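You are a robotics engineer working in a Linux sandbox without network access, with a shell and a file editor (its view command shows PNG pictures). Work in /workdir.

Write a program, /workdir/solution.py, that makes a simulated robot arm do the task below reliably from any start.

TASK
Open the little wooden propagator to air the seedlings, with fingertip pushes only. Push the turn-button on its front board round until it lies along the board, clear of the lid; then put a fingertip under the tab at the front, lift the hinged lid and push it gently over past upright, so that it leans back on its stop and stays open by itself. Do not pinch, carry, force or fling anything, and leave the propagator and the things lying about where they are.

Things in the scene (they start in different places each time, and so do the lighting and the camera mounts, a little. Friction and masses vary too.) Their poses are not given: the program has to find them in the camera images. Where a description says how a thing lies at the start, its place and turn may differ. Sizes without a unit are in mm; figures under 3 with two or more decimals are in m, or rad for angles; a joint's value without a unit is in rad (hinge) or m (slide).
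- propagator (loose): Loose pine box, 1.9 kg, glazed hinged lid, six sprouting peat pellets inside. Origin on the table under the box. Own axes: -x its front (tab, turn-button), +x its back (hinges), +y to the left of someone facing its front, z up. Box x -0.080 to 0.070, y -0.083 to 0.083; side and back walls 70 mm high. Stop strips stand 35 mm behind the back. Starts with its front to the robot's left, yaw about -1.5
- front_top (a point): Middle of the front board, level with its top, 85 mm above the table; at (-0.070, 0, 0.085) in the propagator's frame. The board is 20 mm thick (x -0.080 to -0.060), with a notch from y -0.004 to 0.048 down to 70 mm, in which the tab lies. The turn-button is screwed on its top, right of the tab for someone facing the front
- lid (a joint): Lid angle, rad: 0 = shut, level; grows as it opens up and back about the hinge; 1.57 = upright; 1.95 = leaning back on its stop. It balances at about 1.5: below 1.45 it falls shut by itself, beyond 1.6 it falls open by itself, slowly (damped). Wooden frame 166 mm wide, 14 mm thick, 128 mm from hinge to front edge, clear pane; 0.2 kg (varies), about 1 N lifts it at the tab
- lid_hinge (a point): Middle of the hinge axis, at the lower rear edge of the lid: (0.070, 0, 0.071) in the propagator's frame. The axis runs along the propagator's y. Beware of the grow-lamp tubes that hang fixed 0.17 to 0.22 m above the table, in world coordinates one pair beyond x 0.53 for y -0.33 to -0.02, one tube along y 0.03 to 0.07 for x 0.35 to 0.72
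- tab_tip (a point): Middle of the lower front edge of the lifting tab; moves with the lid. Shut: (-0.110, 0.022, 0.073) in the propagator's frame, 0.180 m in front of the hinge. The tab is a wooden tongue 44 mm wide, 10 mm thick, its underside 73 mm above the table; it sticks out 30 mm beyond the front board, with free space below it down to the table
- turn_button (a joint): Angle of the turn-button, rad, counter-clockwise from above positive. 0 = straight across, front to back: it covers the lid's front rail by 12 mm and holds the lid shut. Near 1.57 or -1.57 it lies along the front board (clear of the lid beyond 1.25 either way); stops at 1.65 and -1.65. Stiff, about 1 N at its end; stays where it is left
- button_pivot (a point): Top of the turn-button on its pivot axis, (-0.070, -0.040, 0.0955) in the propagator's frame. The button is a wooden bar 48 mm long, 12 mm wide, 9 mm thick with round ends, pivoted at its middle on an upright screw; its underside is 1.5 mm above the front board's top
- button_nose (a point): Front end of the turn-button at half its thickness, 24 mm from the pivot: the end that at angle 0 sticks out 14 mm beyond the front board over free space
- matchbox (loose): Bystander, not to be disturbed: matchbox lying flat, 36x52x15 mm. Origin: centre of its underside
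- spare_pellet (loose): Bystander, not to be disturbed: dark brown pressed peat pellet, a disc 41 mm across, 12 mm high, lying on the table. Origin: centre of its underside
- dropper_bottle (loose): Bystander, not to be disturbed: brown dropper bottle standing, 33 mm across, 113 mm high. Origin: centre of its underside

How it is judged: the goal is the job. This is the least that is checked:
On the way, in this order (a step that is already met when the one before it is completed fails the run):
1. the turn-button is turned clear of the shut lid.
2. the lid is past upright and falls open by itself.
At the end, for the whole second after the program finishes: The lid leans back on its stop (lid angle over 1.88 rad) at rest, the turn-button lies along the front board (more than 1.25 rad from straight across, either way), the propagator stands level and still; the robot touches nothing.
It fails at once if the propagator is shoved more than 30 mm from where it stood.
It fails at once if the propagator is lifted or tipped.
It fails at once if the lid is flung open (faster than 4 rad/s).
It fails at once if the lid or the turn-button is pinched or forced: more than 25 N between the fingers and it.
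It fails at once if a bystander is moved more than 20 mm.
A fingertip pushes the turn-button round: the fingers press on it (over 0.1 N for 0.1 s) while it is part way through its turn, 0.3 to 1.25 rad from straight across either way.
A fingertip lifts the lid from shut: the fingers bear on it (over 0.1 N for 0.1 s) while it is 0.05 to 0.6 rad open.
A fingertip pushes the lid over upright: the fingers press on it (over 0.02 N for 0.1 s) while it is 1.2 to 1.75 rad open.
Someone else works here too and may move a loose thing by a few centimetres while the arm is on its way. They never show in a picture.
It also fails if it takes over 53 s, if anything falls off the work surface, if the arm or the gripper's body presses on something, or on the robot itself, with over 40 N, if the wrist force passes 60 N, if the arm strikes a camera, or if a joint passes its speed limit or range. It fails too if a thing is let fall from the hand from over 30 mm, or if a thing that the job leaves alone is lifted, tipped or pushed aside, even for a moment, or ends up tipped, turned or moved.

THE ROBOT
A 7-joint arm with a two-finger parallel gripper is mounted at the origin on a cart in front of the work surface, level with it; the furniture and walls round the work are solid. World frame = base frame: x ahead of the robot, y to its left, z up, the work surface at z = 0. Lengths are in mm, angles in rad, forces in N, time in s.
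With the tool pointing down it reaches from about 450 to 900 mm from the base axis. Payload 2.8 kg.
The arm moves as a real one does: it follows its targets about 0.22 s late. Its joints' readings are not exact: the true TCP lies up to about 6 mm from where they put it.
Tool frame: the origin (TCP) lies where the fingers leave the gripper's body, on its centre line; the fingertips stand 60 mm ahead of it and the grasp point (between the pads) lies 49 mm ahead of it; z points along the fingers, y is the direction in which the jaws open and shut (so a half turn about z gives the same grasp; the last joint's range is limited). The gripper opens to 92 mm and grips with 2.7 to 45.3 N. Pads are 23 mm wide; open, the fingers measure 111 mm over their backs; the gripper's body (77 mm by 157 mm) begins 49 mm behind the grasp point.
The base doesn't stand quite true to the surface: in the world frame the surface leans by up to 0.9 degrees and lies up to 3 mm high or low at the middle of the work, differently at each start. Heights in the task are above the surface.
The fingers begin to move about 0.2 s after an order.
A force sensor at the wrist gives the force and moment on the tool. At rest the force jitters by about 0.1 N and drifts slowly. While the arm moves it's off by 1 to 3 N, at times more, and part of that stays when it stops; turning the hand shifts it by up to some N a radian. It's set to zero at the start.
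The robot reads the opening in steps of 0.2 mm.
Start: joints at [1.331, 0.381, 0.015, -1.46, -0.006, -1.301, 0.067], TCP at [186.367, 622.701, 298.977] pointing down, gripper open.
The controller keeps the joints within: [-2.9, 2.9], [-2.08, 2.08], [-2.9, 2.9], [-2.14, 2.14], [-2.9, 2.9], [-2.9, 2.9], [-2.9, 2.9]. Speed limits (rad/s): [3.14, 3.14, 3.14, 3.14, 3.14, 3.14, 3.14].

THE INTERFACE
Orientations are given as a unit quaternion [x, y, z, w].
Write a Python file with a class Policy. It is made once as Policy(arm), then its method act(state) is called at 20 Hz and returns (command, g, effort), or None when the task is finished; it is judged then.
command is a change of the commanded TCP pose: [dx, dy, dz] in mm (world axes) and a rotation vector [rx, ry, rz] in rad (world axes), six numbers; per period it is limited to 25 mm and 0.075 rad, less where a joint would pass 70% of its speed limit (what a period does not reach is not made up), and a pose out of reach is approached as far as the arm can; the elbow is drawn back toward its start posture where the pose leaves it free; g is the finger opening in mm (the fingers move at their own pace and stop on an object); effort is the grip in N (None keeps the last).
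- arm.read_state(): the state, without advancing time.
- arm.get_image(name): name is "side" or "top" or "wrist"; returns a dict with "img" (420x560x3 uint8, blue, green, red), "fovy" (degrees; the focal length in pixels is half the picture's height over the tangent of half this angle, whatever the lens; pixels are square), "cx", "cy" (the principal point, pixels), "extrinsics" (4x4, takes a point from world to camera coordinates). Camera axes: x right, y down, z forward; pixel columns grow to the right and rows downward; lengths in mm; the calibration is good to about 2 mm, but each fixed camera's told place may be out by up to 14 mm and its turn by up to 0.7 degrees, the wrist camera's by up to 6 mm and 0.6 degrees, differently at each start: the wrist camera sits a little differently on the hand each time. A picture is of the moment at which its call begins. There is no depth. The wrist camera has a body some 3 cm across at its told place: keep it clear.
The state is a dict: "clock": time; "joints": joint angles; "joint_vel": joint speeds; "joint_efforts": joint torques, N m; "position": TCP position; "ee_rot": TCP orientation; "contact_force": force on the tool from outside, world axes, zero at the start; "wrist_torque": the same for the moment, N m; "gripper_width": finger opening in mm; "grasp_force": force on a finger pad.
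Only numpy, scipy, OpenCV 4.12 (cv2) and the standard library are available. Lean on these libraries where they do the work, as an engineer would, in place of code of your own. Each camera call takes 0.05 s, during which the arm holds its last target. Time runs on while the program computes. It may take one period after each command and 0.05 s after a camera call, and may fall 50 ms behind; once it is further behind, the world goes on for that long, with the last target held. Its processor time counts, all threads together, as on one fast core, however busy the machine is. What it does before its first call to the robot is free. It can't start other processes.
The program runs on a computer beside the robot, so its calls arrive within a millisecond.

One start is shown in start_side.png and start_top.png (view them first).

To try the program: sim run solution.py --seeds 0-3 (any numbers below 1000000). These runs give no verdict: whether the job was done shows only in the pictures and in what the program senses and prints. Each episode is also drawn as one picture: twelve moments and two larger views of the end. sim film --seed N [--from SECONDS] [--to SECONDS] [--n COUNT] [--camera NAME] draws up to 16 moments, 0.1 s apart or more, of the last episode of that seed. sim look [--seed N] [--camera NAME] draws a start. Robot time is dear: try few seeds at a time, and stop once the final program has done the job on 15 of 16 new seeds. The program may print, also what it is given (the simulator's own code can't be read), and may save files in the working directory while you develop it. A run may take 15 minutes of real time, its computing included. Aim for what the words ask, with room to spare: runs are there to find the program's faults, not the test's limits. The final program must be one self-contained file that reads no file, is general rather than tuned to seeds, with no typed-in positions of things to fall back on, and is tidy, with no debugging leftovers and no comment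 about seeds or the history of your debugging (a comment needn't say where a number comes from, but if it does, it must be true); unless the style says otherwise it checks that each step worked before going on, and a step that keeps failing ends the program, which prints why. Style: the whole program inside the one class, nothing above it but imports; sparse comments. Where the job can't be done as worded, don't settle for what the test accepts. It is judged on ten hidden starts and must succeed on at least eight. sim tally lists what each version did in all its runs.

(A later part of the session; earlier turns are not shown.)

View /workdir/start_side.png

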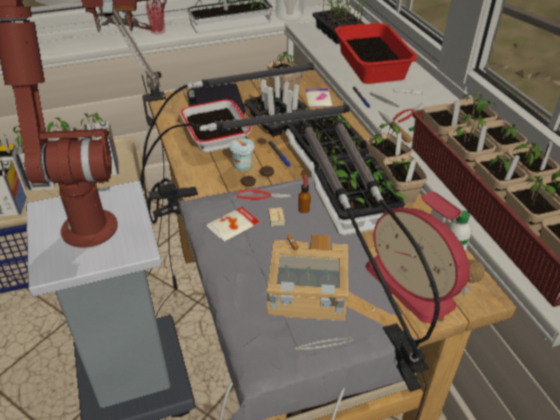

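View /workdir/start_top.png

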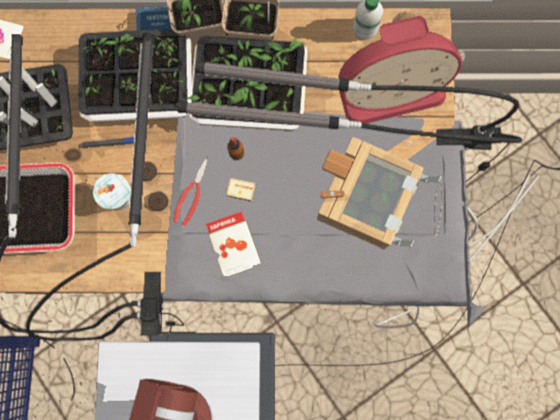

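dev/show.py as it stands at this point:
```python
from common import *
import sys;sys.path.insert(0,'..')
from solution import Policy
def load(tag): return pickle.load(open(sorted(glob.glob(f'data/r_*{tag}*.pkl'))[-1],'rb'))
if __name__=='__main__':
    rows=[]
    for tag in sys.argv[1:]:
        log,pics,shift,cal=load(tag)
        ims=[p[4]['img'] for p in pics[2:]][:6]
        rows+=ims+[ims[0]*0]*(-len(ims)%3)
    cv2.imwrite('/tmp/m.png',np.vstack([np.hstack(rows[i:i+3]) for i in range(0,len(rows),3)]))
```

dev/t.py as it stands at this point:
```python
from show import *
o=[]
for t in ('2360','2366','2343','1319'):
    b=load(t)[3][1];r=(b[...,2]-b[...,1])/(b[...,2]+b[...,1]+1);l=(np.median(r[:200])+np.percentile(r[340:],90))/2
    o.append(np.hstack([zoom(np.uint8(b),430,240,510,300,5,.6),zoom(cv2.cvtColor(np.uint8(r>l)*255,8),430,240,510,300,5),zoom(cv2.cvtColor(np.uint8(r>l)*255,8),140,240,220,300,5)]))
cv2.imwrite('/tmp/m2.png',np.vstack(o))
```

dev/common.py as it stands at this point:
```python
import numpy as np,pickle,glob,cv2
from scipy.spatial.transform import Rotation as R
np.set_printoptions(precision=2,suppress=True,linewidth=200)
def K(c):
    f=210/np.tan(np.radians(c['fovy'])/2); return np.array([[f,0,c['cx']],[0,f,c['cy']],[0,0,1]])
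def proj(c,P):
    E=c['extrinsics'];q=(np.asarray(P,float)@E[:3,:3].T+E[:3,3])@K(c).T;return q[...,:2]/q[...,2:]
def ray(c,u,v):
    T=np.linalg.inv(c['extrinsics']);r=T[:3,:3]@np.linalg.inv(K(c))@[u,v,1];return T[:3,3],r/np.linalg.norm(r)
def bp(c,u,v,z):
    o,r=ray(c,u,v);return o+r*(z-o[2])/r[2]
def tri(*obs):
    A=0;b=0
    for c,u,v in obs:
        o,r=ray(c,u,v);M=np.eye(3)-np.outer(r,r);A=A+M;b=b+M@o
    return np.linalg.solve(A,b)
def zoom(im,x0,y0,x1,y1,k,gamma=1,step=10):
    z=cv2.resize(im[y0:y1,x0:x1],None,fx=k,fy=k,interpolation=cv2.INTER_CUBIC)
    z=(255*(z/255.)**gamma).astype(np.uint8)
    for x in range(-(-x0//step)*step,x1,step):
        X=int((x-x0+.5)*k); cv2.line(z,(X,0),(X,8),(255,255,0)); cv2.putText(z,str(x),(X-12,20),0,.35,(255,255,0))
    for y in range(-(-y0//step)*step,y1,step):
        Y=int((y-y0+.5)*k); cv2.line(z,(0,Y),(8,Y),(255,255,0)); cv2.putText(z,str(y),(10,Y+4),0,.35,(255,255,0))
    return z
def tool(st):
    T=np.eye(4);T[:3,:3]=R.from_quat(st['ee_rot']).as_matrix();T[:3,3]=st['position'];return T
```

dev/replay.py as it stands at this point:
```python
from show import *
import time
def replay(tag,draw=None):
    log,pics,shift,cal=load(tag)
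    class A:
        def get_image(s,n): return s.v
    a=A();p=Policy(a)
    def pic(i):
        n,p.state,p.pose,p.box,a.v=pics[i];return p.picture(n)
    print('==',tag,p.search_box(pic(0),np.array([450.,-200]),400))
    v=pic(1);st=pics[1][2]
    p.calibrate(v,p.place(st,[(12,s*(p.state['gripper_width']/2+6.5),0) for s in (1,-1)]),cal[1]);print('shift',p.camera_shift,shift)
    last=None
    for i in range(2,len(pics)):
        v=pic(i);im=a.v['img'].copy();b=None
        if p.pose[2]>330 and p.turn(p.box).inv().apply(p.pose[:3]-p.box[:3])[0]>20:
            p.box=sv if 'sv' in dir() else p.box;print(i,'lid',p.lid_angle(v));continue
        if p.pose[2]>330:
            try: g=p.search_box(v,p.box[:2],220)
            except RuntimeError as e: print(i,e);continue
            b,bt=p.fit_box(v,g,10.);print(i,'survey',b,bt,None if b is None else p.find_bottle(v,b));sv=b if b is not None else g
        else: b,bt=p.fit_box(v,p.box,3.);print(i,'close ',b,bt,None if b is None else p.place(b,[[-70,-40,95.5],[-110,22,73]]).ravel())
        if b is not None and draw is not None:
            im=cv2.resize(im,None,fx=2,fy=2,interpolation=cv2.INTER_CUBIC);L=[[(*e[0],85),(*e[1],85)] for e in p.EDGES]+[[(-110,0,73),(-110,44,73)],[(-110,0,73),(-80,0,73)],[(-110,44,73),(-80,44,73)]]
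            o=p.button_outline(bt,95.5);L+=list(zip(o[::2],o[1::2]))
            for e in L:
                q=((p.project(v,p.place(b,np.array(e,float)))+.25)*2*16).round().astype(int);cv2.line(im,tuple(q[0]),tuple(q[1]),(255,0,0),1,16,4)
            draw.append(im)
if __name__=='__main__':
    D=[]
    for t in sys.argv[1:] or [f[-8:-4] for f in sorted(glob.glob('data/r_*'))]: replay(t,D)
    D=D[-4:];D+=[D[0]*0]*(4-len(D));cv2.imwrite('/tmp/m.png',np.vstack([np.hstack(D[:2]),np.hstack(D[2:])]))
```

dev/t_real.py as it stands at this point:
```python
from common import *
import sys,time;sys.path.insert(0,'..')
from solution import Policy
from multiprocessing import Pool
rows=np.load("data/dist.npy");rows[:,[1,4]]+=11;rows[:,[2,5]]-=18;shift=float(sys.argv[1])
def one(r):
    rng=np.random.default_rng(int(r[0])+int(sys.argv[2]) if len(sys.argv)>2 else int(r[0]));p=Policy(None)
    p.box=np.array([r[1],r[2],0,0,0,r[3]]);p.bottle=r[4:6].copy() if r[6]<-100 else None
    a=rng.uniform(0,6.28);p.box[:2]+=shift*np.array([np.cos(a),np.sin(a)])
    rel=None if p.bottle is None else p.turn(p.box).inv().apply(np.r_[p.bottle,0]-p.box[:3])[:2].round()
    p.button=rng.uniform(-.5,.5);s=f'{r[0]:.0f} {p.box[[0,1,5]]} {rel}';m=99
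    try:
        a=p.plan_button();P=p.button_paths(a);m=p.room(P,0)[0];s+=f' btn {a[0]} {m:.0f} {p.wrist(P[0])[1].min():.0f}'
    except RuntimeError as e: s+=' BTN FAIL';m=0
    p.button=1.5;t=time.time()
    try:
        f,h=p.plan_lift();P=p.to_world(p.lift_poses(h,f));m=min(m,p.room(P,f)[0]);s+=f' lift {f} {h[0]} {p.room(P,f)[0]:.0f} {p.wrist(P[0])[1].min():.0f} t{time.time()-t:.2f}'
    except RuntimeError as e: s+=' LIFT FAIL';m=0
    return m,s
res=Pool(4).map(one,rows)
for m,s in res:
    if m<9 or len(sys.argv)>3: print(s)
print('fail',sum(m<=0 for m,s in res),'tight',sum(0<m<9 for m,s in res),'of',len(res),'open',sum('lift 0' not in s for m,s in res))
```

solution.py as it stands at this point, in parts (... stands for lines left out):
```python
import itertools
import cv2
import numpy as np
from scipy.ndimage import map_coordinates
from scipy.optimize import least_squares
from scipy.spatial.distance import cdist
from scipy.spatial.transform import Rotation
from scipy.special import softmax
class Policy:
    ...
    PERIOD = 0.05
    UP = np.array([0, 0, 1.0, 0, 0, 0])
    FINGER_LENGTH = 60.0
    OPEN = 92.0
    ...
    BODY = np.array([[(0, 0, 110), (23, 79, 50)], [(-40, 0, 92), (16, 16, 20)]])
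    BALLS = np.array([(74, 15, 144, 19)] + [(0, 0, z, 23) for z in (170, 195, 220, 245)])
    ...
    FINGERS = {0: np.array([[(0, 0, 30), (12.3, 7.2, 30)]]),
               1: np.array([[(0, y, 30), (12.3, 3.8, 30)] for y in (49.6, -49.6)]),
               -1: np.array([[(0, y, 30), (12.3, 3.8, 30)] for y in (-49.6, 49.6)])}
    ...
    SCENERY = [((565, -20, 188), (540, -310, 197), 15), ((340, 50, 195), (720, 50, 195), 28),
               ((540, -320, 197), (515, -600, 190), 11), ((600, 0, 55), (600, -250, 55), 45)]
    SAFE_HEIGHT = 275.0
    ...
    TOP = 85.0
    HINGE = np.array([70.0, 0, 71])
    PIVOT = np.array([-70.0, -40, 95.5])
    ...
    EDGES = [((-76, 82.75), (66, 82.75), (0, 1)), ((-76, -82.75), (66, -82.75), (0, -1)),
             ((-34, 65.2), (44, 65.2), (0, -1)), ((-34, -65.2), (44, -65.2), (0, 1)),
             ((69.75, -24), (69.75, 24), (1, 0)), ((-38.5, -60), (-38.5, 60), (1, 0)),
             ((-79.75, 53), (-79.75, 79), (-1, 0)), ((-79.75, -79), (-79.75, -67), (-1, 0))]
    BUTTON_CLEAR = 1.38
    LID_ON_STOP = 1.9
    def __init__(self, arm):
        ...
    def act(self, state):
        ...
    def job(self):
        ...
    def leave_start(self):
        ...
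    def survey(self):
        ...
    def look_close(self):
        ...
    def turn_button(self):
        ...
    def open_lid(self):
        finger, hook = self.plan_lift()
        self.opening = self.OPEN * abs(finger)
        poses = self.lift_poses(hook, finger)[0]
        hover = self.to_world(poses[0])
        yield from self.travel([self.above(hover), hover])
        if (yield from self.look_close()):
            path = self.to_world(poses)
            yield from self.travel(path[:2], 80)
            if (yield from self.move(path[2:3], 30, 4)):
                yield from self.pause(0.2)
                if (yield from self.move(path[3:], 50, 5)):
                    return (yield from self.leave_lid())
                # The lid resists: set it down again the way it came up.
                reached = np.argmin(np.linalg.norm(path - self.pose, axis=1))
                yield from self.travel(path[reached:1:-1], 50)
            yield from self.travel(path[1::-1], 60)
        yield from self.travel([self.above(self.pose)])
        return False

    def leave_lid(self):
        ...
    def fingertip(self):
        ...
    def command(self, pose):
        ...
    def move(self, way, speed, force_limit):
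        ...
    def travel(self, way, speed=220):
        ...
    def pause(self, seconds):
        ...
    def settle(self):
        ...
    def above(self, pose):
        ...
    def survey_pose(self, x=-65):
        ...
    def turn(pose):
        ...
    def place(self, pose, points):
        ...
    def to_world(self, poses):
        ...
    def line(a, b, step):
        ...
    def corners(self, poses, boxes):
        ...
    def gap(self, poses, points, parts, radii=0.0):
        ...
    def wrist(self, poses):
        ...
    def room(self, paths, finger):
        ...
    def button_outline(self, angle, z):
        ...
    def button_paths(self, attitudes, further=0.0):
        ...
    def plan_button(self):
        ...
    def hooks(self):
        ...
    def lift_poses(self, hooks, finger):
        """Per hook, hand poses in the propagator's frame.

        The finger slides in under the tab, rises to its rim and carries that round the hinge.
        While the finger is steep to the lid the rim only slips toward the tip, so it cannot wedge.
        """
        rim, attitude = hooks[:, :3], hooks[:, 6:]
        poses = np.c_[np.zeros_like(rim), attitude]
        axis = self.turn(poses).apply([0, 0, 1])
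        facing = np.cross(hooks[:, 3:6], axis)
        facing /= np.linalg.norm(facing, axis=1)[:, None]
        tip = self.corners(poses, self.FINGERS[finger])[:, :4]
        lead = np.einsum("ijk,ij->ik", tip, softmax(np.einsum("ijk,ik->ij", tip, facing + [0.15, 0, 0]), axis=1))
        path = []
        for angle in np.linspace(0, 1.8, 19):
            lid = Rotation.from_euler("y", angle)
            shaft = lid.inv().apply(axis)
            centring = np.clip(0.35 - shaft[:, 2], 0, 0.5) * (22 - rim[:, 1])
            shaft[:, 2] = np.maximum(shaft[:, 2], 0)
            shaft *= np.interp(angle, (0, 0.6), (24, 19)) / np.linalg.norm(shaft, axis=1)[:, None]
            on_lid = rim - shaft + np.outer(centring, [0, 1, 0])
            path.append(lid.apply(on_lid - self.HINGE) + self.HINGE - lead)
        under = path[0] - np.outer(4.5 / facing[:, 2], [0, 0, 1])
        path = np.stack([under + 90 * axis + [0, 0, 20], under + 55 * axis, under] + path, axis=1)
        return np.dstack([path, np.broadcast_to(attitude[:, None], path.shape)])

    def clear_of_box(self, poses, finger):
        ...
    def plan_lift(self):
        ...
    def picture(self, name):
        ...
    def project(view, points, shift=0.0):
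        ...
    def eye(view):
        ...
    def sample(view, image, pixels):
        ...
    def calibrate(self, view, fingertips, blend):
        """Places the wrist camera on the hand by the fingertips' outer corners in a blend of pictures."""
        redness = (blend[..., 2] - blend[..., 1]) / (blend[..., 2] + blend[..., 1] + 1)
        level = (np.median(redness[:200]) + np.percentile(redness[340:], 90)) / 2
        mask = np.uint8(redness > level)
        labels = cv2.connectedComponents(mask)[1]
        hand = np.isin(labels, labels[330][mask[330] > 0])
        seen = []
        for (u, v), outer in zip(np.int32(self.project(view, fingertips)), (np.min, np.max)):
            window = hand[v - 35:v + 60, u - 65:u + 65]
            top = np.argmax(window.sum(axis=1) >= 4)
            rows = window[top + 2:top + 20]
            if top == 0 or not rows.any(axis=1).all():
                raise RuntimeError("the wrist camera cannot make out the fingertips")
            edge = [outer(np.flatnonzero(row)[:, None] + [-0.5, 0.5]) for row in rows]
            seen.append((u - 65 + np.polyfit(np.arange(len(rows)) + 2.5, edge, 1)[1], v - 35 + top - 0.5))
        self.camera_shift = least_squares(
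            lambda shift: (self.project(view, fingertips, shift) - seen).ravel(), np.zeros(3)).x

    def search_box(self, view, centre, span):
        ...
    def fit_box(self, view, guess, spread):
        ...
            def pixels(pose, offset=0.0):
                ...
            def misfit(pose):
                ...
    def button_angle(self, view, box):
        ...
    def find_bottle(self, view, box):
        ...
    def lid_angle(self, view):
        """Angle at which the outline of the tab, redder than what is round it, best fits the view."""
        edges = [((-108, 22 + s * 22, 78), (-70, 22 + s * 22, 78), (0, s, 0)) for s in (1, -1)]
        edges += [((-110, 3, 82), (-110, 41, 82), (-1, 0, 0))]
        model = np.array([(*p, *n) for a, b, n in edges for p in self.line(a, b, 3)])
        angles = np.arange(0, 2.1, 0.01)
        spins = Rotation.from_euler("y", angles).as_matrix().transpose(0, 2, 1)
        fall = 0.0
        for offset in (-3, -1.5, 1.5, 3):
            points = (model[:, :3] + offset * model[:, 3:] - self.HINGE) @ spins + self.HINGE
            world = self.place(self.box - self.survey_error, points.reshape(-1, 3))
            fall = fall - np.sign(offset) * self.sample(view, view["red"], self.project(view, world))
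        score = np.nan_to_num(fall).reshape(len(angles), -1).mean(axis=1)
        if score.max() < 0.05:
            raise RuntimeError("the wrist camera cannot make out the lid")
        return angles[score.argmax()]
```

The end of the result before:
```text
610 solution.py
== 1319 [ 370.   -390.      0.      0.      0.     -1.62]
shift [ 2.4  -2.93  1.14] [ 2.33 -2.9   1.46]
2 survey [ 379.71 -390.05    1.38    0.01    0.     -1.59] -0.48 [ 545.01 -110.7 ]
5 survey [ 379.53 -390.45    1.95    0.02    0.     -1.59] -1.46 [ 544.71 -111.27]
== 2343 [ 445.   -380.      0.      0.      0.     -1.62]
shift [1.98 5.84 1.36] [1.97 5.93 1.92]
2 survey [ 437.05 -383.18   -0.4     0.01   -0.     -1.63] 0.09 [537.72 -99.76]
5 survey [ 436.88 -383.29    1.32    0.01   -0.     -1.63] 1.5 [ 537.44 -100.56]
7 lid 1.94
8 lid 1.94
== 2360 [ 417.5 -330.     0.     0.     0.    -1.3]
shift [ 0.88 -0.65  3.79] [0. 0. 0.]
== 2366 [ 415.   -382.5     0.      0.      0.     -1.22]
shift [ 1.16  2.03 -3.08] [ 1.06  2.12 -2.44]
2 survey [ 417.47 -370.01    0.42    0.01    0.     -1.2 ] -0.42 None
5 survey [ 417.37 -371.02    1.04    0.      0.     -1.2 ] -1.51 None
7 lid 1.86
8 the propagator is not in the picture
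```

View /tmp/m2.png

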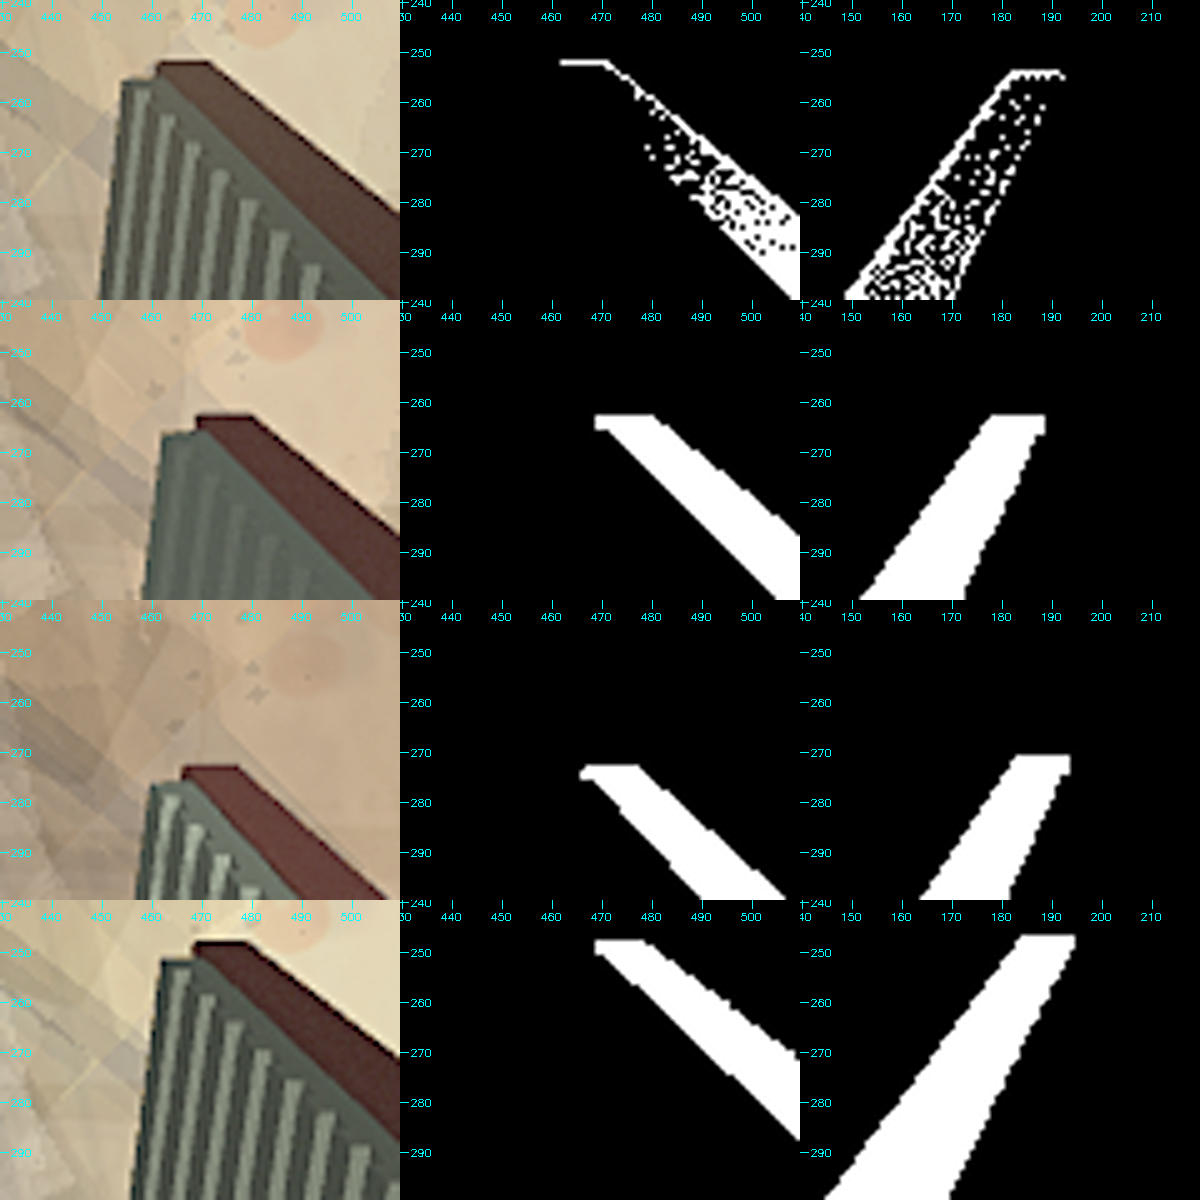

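```bash
cd /workdir; python3 - <<'E'
s=open('solution.py').read()
i=s.index("        redness = (blend");j=s.index("        labels = ")
s=s[:i]+'''        _, green, red = cv2.split(blend)
        mask = np.uint8((green < 0.5 * np.median(green[:250])) & (red > 1.2 * green))
'''+s[j:]
open('solution.py','w').write(s)
E
grep -n "def " solution.py; cd dev; python3 replay.py | grep shift; cat > t.py <<'E'
from show import *
log,pics,shift,cal=load('2366')
class A:
    def get_image(s,n): return s.v
a=A();p=Policy(a);p.camera_shift=shift;o=[]
for i in (7,8):
    n,p.state,p.pose,p.box,a.v=pics[i];v=p.picture(n);p.box=np.array([417.37,-371.02,1.04,0,0,-1.2]);print(p.state['clock'],p.lid_angle(v))
    im=cv2.resize(a.v['img'],None,fx=2,fy=2,interpolation=cv2.INTER_CUBIC)
    for ang,col in((1.95,(255,0,0)),):
      for L in ([(70,83,71),(-58,83,71),(-58,-83,71),(70,-83,71)],[(-58,0,73),(-110,0,73),(-110,44,73),(-58,44,73)],[(-110,0,83),(-110,44,83)]):
        q=(p.project(v,p.place(p.box,R.from_euler('y',ang).apply(np.array(L)-p.HINGE)+p.HINGE))*2).astype(np.int32);cv2.polylines(im,[q],False,col)
    o.append(im[:700,400:])
cv2.imwrite('/tmp/m.png',np.hstack(o))
for st,ps in log[::4]:
    if 23<st['clock']<33: print('%.1f'%st['clock'],p.turn(p.box).inv().apply(ps[:3]-p.box[:3]).round(),st['contact_force'],st['joints'])
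E
python3 t.py; cd ..;  sim film --seed 3 --from 29 --to 37 --n 9
```

View /tmp/m.png

View /workdir/pics/film_8_3.png

```text
47:    def __init__(self, arm):
57:    def act(self, state):
69:    def job(self):
85:    def leave_start(self):
106:    def survey(self):
122:    def look_close(self):
132:    def turn_button(self):
159:    def open_lid(self):
179:    def leave_lid(self):
198:    def fingertip(self):
202:    def command(self, pose):
209:    def move(self, way, speed, force_limit):
228:    def travel(self, way, speed=220):
232:    def pause(self, seconds):
236:    def settle(self):
244:    def above(self, pose):
247:    def survey_pose(self, x=-65):
253:    def turn(pose):
257:    def place(self, pose, points):
260:    def to_world(self, poses):
267:    def line(a, b, step):
270:    def corners(self, poses, boxes):
276:    def gap(self, poses, points, parts, radii=0.0):
285:    def wrist(self, poses):
309:    def room(self, paths, finger):
332:    def button_outline(self, angle, z):
339:    def button_paths(self, attitudes, further=0.0):
360:    def plan_button(self):
374:    def hooks(self):
389:    def lift_poses(self, hooks, finger):
415:    def clear_of_box(self, poses, finger):
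429:    def plan_lift(self):
447:    def picture(self, name):
471:    def project(view, points, shift=0.0):
476:    def eye(view):
480:    def sample(view, image, pixels):
485:    def calibrate(self, view, fingertips, blend):
503:    def search_box(self, view, centre, span):
523:    def fit_box(self, view, guess, spread):
533:            def pixels(pose, offset=0.0):
536:            def misfit(pose):
557:    def button_angle(self, view, box):
573:    def find_bottle(self, view, box):
594:    def lid_angle(self, view):
shift [ 2.33 -2.96  0.79] [ 2.33 -2.9   1.46]
shift [1.98 5.84 1.36] [1.97 5.93 1.92]
shift [ 0.86 -0.69  3.47] [0. 0. 0.]
shift [ 1.16  2.03 -3.08] [ 1.06  2.12 -2.44]
34.525 1.87
35.825 0.54
23.1 [-119.   28.   56.] [-0.85 -1.51  0.45] [ 0.06  0.4  -0.17 -2.11 -0.7  -1.01  1.59]
23.3 [-116.   24.   49.] [-0.56 -1.82  0.74] [ 0.07  0.41 -0.19 -2.11 -0.7  -0.98  1.59]
23.5 [-112.   21.   43.] [-0.65 -1.81  0.6 ] [ 0.07  0.43 -0.21 -2.12 -0.7  -0.96  1.59]
23.7 [-110.   18.   38.] [-0.99 -1.82  0.75] [ 0.08  0.44 -0.23 -2.12 -0.7  -0.94  1.59]
23.9 [-108.   17.   35.] [-0.9  -1.55  0.81] [ 0.09  0.46 -0.25 -2.12 -0.7  -0.92  1.59]
24.1 [-108.   17.   35.] [-0.69 -1.76  0.48] [ 0.1   0.47 -0.26 -2.12 -0.7  -0.91  1.59]
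24.3 [-108.   17.   35.] [-0.99 -1.71  0.61] [ 0.1   0.47 -0.27 -2.12 -0.7  -0.9   1.59]
24.5 [-108.   17.   37.] [-0.9  -1.8   0.64] [ 0.1   0.47 -0.27 -2.12 -0.7  -0.9   1.59]
24.7 [-108.   17.   40.] [-0.49 -1.97  0.65] [ 0.1   0.47 -0.28 -2.12 -0.7  -0.9   1.58]
24.9 [-108.   16.   45.] [-0.86 -1.79  0.59] [ 0.11  0.46 -0.28 -2.12 -0.69 -0.91  1.58]
25.1 [-107.   17.   52.] [-0.79 -1.91  0.21] [ 0.11  0.45 -0.28 -2.12 -0.69 -0.92  1.57]
25.3 [-107.   17.   60.] [-1.2  -1.36 -0.73] [ 0.11  0.44 -0.28 -2.11 -0.69 -0.93  1.56]
25.5 [-106.   17.   69.] [-1.88 -1.43 -0.33] [ 0.11  0.43 -0.28 -2.11 -0.68 -0.94  1.55]
25.7 [-105.   17.   79.] [-2.54 -1.33 -0.11] [ 0.11  0.41 -0.29 -2.1  -0.68 -0.96  1.53]
25.9 [-102.   17.   89.] [-3.32 -0.79 -0.05] [ 0.11  0.4  -0.29 -2.1  -0.67 -0.98  1.52]
26.1 [-99.  17. 101.] [-4.07 -0.83 -0.54] [ 0.11  0.38 -0.29 -2.09 -0.67 -0.99  1.5 ]
26.3 [-95.  17. 113.] [-1.56 -1.33 -0.32] [ 0.11  0.36 -0.29 -2.08 -0.67 -1.01  1.48]
26.5 [-90.  17. 125.] [-1.21 -1.62 -0.45] [ 0.11  0.35 -0.29 -2.07 -0.66 -1.03  1.46]
26.7 [-83.  17. 138.] [-1.36 -1.59 -0.57] [ 0.1   0.33 -0.3  -2.05 -0.66 -1.05  1.43]
26.9 [-76.  17. 150.] [-1.32 -1.68 -0.41] [ 0.09  0.32 -0.3  -2.03 -0.66 -1.07  1.41]
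27.1 [-67.  17. 161.] [-1.41 -1.8  -0.45] [ 0.08  0.31 -0.3  -2.01 -0.65 -1.09  1.38]
27.3 [-57.  17. 172.] [-1.74 -0.77 -0.2 ] [ 0.07  0.3  -0.31 -1.99 -0.65 -1.11  1.35]
27.5 [-46.  17. 182.] [-1.27 -0.8  -0.05] [ 0.06  0.3  -0.31 -1.97 -0.65 -1.12  1.32]
27.7 [-34.  16. 191.] [-1.5  -1.36  0.77] [ 0.04  0.3  -0.31 -1.94 -0.65 -1.13  1.29]
27.9 [-22.  16. 199.] [-0.98 -1.62 -0.68] [ 0.02  0.3  -0.32 -1.92 -0.65 -1.13  1.26]
28.1 [ -9.  16. 206.] [-1.17 -1.59  0.23] [ 0.    0.3  -0.32 -1.89 -0.65 -1.14  1.23]
28.3 [  4.  16. 212.] [-1.39 -1.37  0.55] [-0.02  0.31 -0.32 -1.87 -0.64 -1.14  1.21]
28.5 [ 17.  16. 216.] [-0.9  -0.97  0.69] [-0.04  0.32 -0.32 -1.84 -0.64 -1.14  1.18]
28.7 [ 30.  15. 219.] [-0.95 -1.43  0.09] [-0.06  0.33 -0.32 -1.82 -0.64 -1.14  1.16]
28.9 [ 42.  15. 221.] [-1.   -1.28  0.54] [-0.09  0.34 -0.32 -1.79 -0.64 -1.14  1.13]
29.1 [ 53.  15. 223.] [-1.35 -1.88  0.25] [-0.11  0.36 -0.31 -1.77 -0.64 -1.14  1.11]
29.3 [ 64.  14. 223.] [-0.87 -2.07  0.82] [-0.13  0.37 -0.31 -1.75 -0.64 -1.13  1.1 ]
29.5 [ 73.  14. 223.] [-0.94 -1.65  0.54] [-0.15  0.38 -0.31 -1.73 -0.63 -1.13  1.08]
29.7 [ 82.  14. 222.] [-0.63 -1.64  0.5 ] [-0.16  0.4  -0.3  -1.71 -0.63 -1.12  1.07]
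29.9 [ 89.  13. 221.] [-0.74 -1.99  0.76] [-0.18  0.41 -0.3  -1.7  -0.63 -1.12  1.06]
30.1 [ 94.  13. 220.] [-0.94 -1.79  0.59] [-0.19  0.42 -0.3  -1.68 -0.63 -1.12  1.05]
30.3 [ 99.  13. 219.] [-1.19 -2.13  0.66] [-0.2   0.43 -0.3  -1.67 -0.63 -1.11  1.04]
30.5 [101.  13. 219.] [-0.8  -2.19  0.39] [-0.21  0.43 -0.29 -1.66 -0.63 -1.11  1.04]
30.7 [102.  13. 219.] [-0.9  -1.82  0.67] [-0.22  0.44 -0.29 -1.66 -0.63 -1.11  1.03]
30.9 [102.  13. 219.] [-0.85 -1.81  0.7 ] [-0.22  0.44 -0.29 -1.66 -0.63 -1.11  1.03]
31.1 [ 99.  13. 220.] [-0.81 -1.86  0.74] [-0.22  0.44 -0.29 -1.66 -0.63 -1.11  1.03]
31.3 [ 77.  13. 230.] [-0.68 -2.01  0.56] [-0.22  0.44 -0.29 -1.66 -0.63 -1.11  1.03]
31.5 [ 77.  13. 264.] [-1.2  -1.83 -0.33] [-0.2   0.41 -0.29 -1.68 -0.63 -1.13  1.04]
31.7 [ 77.  13. 295.] [-0.49 -1.29  0.65] [-0.19  0.37 -0.29 -1.66 -0.63 -1.18  1.02]
31.9 [ 77.  13. 309.] [-0.78 -1.55  0.  ] [-0.19  0.35 -0.28 -1.63 -0.63 -1.23  0.98]
32.1 [ 76.  12. 310.] [-0.83 -1.96  0.73] [-0.19  0.33 -0.28 -1.6  -0.62 -1.26  0.96]
32.3 [ 74.  11. 313.] [-0.49 -1.88  0.53] [-0.2   0.32 -0.27 -1.6  -0.61 -1.26  0.91]
32.5 [ 71.   9. 318.] [-0.74 -2.55  0.49] [-0.23  0.31 -0.25 -1.59 -0.57 -1.27  0.79]
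32.7 [ 66.   6. 324.] [ 0.27 -2.25  0.65] [-0.28  0.28 -0.22 -1.58 -0.51 -1.27  0.6 ]
32.9 [ 62.   3. 331.] [-0.61 -2.25  0.02] [-0.34  0.26 -0.19 -1.56 -0.42 -1.28  0.34]
picture: /workdir/pics/part_1_3.png
```

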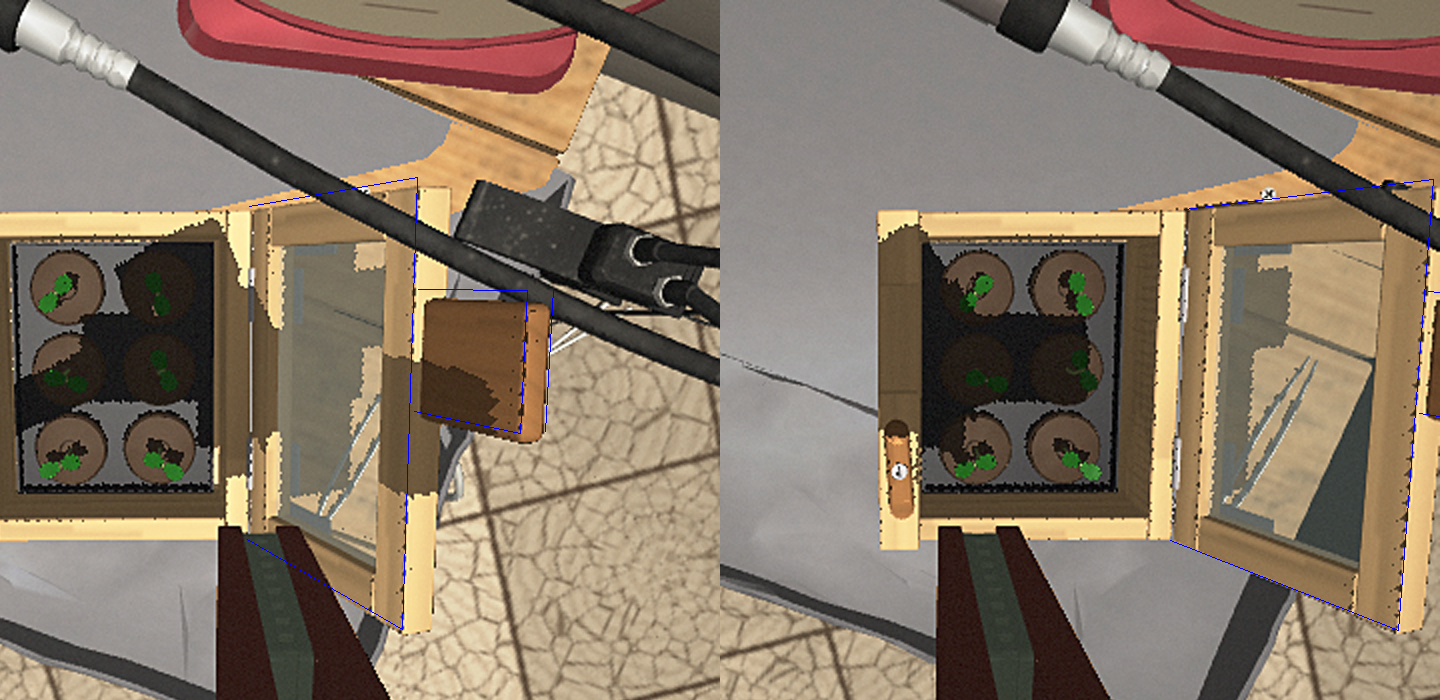

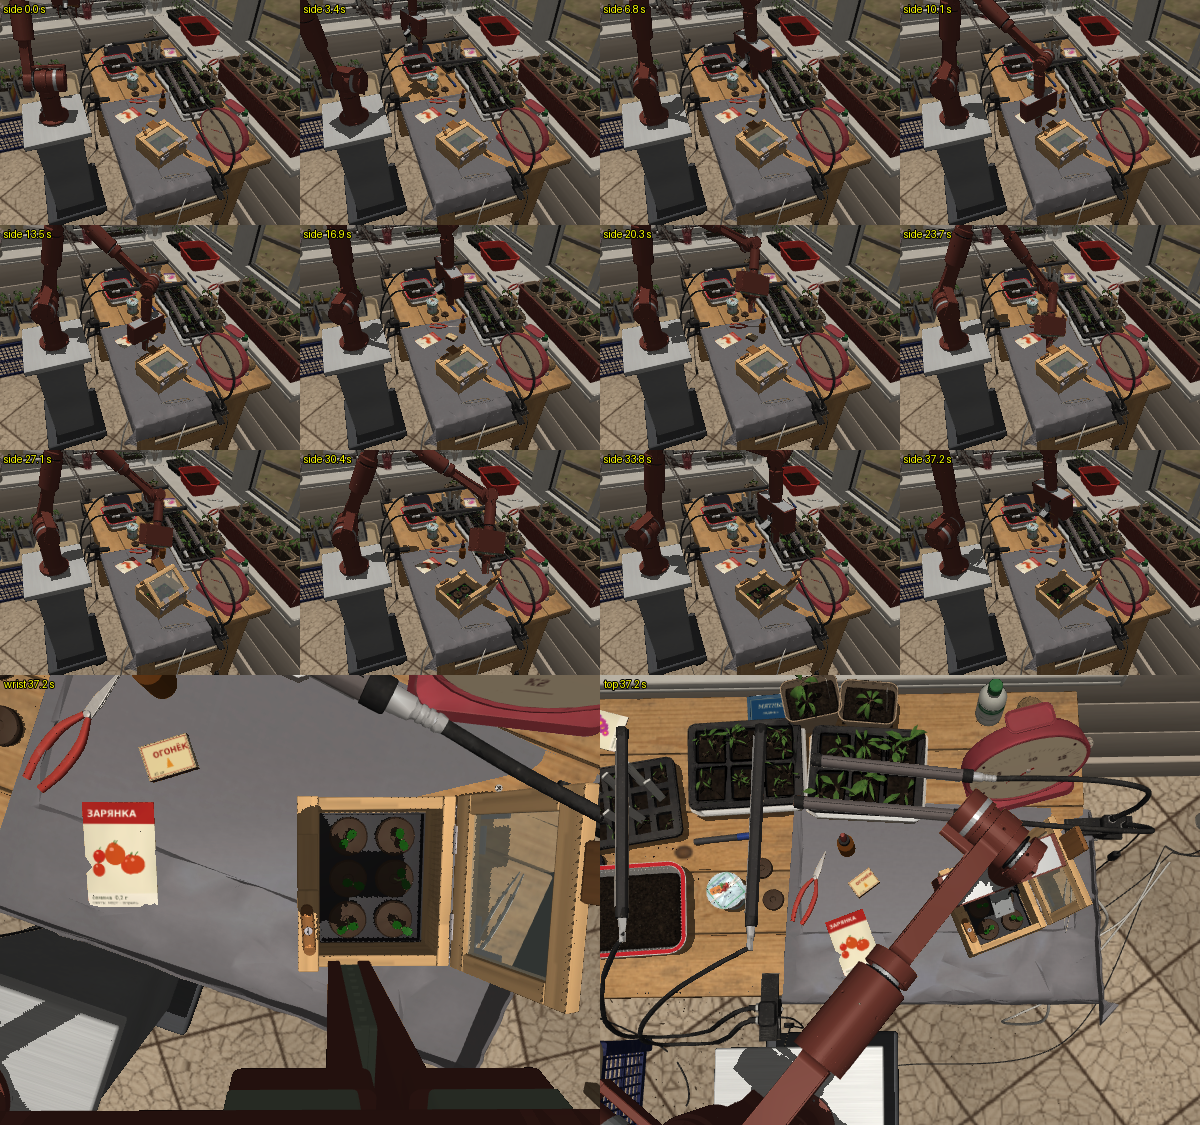

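```bash
cd /workdir; python3 - <<'E'
s=open('solution.py').read()
def between(a,b,new):
    global s
    i=s.index(a);j=s.index(b,i) if b else len(s);s=s[:i]+new+s[j:]
def rep(a,b):
    global s
    assert s.count(a)==1,a;s=s.replace(a,b)
between("        fall = 0.0\n",None,'''        redness = np.minimum(view["red"], 0.18)
        score = np.zeros(len(angles))
        for aside in (-4, -2, 0, 2, 4):
            fall = 0.0
            for offset in (-3, -1.5, 1.5, 3):
                points = (model[:, :3] + offset * model[:, 3:] - self.HINGE) @ spins + self.HINGE + [0, aside, 0]
                pixels = self.project(view, self.place(self.box - self.survey_error, points.reshape(-1, 3)))
                fall = fall - np.sign(offset) * self.sample(view, redness, pixels)
            score = np.maximum(score, np.nan_to_num(fall).reshape(len(angles), -1).mean(axis=1))
        if score.max() < 0.05:
            raise RuntimeError("the wrist camera cannot make out the lid")
        return angles[score.argmax()]
''')
rep("rim, attitude = hooks[:, :3], hooks[:, 6:]","rim, along, attitude = np.hsplit(hooks, 3)")
rep("np.cross(hooks[:, 3:6], axis)","np.cross(along, axis)")
between("            shaft *= np.interp","            path.append(lid.apply",'''            shaft /= np.linalg.norm(shaft, axis=1)[:, None]
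            slip = np.interp(angle, (0, 0.6), (0, 5)) * shaft * (along == 0)
            on_lid = rim - 24 * shaft + slip + np.outer(centring, [0, 1, 0])
''')
rep("self.move(path[3:], 50, 5)","self.move(path[3:], 50, 6.5)")
open('solution.py','w').write(s)
E
cd dev; python3 replay.py | grep lid; cat > t.py <<'E'
from common import *
import sys;sys.path.insert(0,'..')
from solution import Policy
from scipy.spatial.distance import cdist
rows=np.load("data/dist.npy");rows[:,[1,4]]+=11;rows[:,[2,5]]-=18
p=Policy(None);p.button=1.5
for sd in (15,19,24,33,58):
    r=rows[rows[:,0]==sd][0];p.box=np.array([r[1],r[2],0,0,0,r[3]]);x,y=r[4:6];print(sd,p.box)
    H,pen=p.hooks();res=[]
    for f in p.FINGERS:
        P=p.lift_poses(H,f);ok=p.clear_of_box(P[:,2],f);P=p.to_world(P[ok]);h=H[ok];n=len(P)
        Q=P.reshape(-1,6);reach=p.wrist(Q)[1].reshape(n,-1).min(1);out=[reach]
        for rods in (p.SCENERY,[((x, y, 10), (x, y, 55), 19), ((x, y, 70), (x, y, 85), 14), ((x, y, 95), (x, y, 108), 10)]):
            B=np.array([(*q,r) for a,b,r in rods for q in p.line(a,b,r)])
            out.append(p.gap(Q,B[:,:3],np.vstack([p.FINGERS[f],p.BODY]),B[:,3]).reshape(n,-1).min(1))
            out.append(((cdist(Q[:,:3]+p.turn(Q).apply([74,15,144]),B[:,:3])-B[:,3]).min(1)-19).reshape(n,-1).min(1))
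        out=np.array(out).T
        res+=[(o.min(),f,hh[[0,1,6,7,8]],o) for o,hh in zip(out,h)]
    for x in sorted(res,key=lambda x:-x[0])[:3]: print('  ',*x[1:])
    for x in sorted([r for r in res if r[3][1:].min()>3],key=lambda x:-x[0])[:3]: print('   r',*x[1:])
E
python3 t.py; cd ..; python3 dev/mk.py; sim run dev/dbg.py --seeds 11;  sim run dev/dbg.py --seeds 19
```

```text
7 lid 1.22
8 lid 1.22
7 lid 1.94
15 [ 453.5  -408.      0.      0.      0.     -1.98]
   1 [-110.     10.      0.36   -0.48    1.96] [ 26.8   -7.1   -3.    85.9  136.75]
   0 [-110.     10.      0.36   -0.6     1.96] [23.76 -7.36 -6.59 17.8  76.77]
   0 [-101.      0.      0.72   -0.24    0.  ] [ -5.47  -8.14  97.8   93.5  205.86]
19 [ 456.   -373.      0.      0.      0.     -1.98]
   1 [-110.     10.      0.36   -0.48    1.96] [ 26.42  -7.65  -2.94  56.76 133.21]
   0 [-110.     10.      0.36   -0.48    1.96] [21.88 -7.65 -7.91  3.76 94.53]
   0 [-110.     10.      0.36   -0.36    1.96] [21.51 -4.71 -8.31 15.02 99.77]
24 [ 448.5  -375.5     0.      0.      0.     -1.82]
   0 [-101.      0.      0.36    0.      0.  ] [ 16.75   0.12  83.8    0.03 104.59]
   0 [-101.      0.      0.48    0.      0.  ] [  7.66   5.3   96.69  -0.13 101.06]
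   0 [-96.     0.     0.48  -0.12   0.  ] [ 1.37  5.74 94.48 -0.39 96.12]
   r 0 [-110.     10.      0.6    -0.48   -1.18] [-24.21   6.75 134.88   8.63  22.3 ]
   r -1 [-110.     10.      0.24   -0.6    -1.57] [-45.37   9.7  131.45  21.2   52.81]
   r 0 [-110.     10.      0.36   -0.48   -1.57] [-47.68   8.81 135.62  11.26  23.18]
33 [ 463.5  -335.5     0.      0.      0.     -1.78]
   0 [-101.      0.      0.48    0.      0.  ] [  4.26  -1.56  84.04  48.87 173.76]
   0 [-96.     0.     0.48  -0.12   0.  ] [ -1.84  -0.21  84.19  46.17 167.21]
   0 [-101.      0.      0.48   -0.12    0.  ] [ -2.3   -0.86  83.39  41.32 162.66]
   r 0 [-101.     0.     0.6    0.     0. ] [ -4.4    6.33  96.76  49.15 174.84]
   r 0 [-101.      0.      0.6    -0.12    0.  ] [-12.81   5.21  97.    41.7  163.99]
   r 0 [-101.      0.      0.72   -0.24    0.  ] [-16.85  10.49 109.36  35.73 154.5 ]
58 [ 438.5  -393.      0.      0.      0.     -1.98]
   0 [-101.     0.     0.6    0.     0. ] [ -0.78   3.31 111.25   6.96 131.96]
   0 [-96.     0.     0.48  -0.12   0.  ] [  4.35  -2.18  95.76   6.34 127.52]
   1 [-110.     10.      0.24   -0.6     1.96] [ 32.12  -2.45   1.55  14.95 114.63]
   r 0 [-101.     0.     0.6    0.     0. ] [ -0.78   3.31 111.25   6.96 131.96]
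   r 0 [-101.      0.      0.72    0.      0.  ] [-15.06  12.26 121.83   5.29 130.6 ]
seed 11: ran (36.88 s, 0.88 s of it while the program computed)
  peaks (forces smoothed over 0.04 s; joint_speed as a share of its limit): {'wrist_N': 2.46, 'joint_speed': 0.64}
  printed:
    5.3 shift [2.83 5.8  2.32]
    6.0 fit (array([ 406.84, -343.63,   -0.1 ,   -0.  ,   -0.  ,   -1.79]), np.float64(-0.35000000000000003)) [-0.66  1.37 -0.1  -0.   -0.   -0.01]
    6.0 bottle [-154.51   56.34    0.04]
    6.0 btn [[0. 0. 0.]] [21.32] 21.0
    9.3 fit (array([ 407.51, -341.59,   -0.1 ,   -0.01,   -0.01,   -1.79]), np.float64(-0.35000000000000003)) [ 0.67  2.04  0.   -0.   -0.    0.  ]
    10.6 move 20 4 True maxF 0.8 j4 -2.07
    12.7 move 18 6 True maxF 2.2 j4 -2.08
    14.6 fit (array([ 407.45, -341.23,   -0.11,   -0.  ,   -0.  ,   -1.79]), np.float64(-1.5)) [-0.06  0.36 -0.01  0.    0.   -0.  ]
    17.9 fit (array([ 406.87, -344.35,    1.24,   -0.  ,   -0.  ,   -1.79]), np.float64(-1.44)) [-0.57 -0.62  1.24 -0.   -0.   -0.01]
    17.9 bottle [-157.63   55.9    -0.78]
    17.9 lift (0, array([[-110.  ,   10.  ,   73.  ,    0.  ,    1.  ,    0.  ,    0.12,   -0.36,    2.36]])) [10.39] 13.0
    20.4 fit (None, None) None
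    22.8 fit (array([ 406.45, -344.55,    0.39,   -0.01,    0.  ,   -1.79]), np.float64(-1.46)) [-1.03 -0.1   0.39 -0.01  0.   -0.01]
    22.8 bottle [-158.22   55.89    0.63]
    22.8 lift (0, array([[-110.  ,   10.  ,   73.  ,    0.  ,    1.  ,    0.  ,    0.12,   -0.36,    2.36]])) [10.33] 13.0
    25.4 fit (None, None) None
    27.8 fit (array([ 407.  , -344.25,    1.52,   -0.  ,   -0.  ,   -1.79]), np.float64(-1.43)) [-0.05  0.4   1.52 -0.   -0.   -0.01]
    27.8 bottle [-157.4    55.63   -1.09]
    27.8 lift (0, array([[-110.  ,   10.  ,   73.  ,    0.  ,    1.  ,    0.  ,    0.12,   -0.48,    1.18]])) [7.65] 8.0
    29.4 move 220 12 True maxF 7.6 j4 -2.12
    30.0 fit (None, None) None
    32.2 fit (array([ 407.08, -344.34,   -0.12,   -0.01,   -0.01,   -1.78]), np.float64(-1.46)) [-0.52  0.01 -0.12 -0.01 -0.01 -0.  ]
    32.2 bottle [-158.07   56.85    0.53]
    32.2 lift (0, array([[-110.  ,   10.  ,   73.  ,    0.  ,    1.  ,    0.  ,    0.12,   -0.36,    2.36]])) [11.09] 13.0
    34.8 fit (None, None) None
    Stopped at 35.6 s: the lid does not stay open
    tag 1799220343566
seed 11 drawn, picture: /workdir/pics/film_9_11.png
1 run
seed 19: ran (17.26 s, 0.26 s of it while the program computed)
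  peaks (forces smoothed over 0.04 s; joint_speed as a share of its limit): {'wrist_N': 1.89, 'joint_speed': 0.25}
  printed:
    5.5 shift [-2.04  3.11 -0.14]
    6.2 fit (array([ 457.18, -374.67,    2.18,    0.01,   -0.  ,   -1.98]), np.float64(-0.18)) [-0.32  0.33  2.18  0.01 -0.   -0.  ]
    6.2 bottle [-252.82  -58.49   -4.62]
    6.2 btn [[ 0.17 -0.    1.57]] [19.85] 27.0
    8.0 fit (array([ 456.97, -374.21,    4.01,    0.  ,   -0.01,   -1.98]), np.float64(-0.18)) [-0.21  0.47  1.83 -0.01 -0.    0.  ]
    9.2 move 20 4 True maxF 0.7 j4 -2.01
    11.8 move 18 6 True maxF 2.3 j4 -2.02
    13.8 fit (array([ 457.16, -374.34,    4.27,    0.  ,   -0.01,   -1.98]), np.float64(-1.48)) [ 0.19 -0.13  0.26 -0.   -0.    0.  ]
    15.8 fit (array([ 457.14, -374.64,    3.95,    0.01,   -0.  ,   -1.98]), np.float64(-1.49)) [-0.02  2.2   3.95  0.01 -0.    0.  ]
    15.8 bottle [-250.71  -55.55   -6.7 ]
    Stopped at 15.8 s: there is no room to get a fingertip under the tab
    tag 1799220471802
seed 19 drawn, picture: /workdir/pics/film_10_19.png
1 run
```

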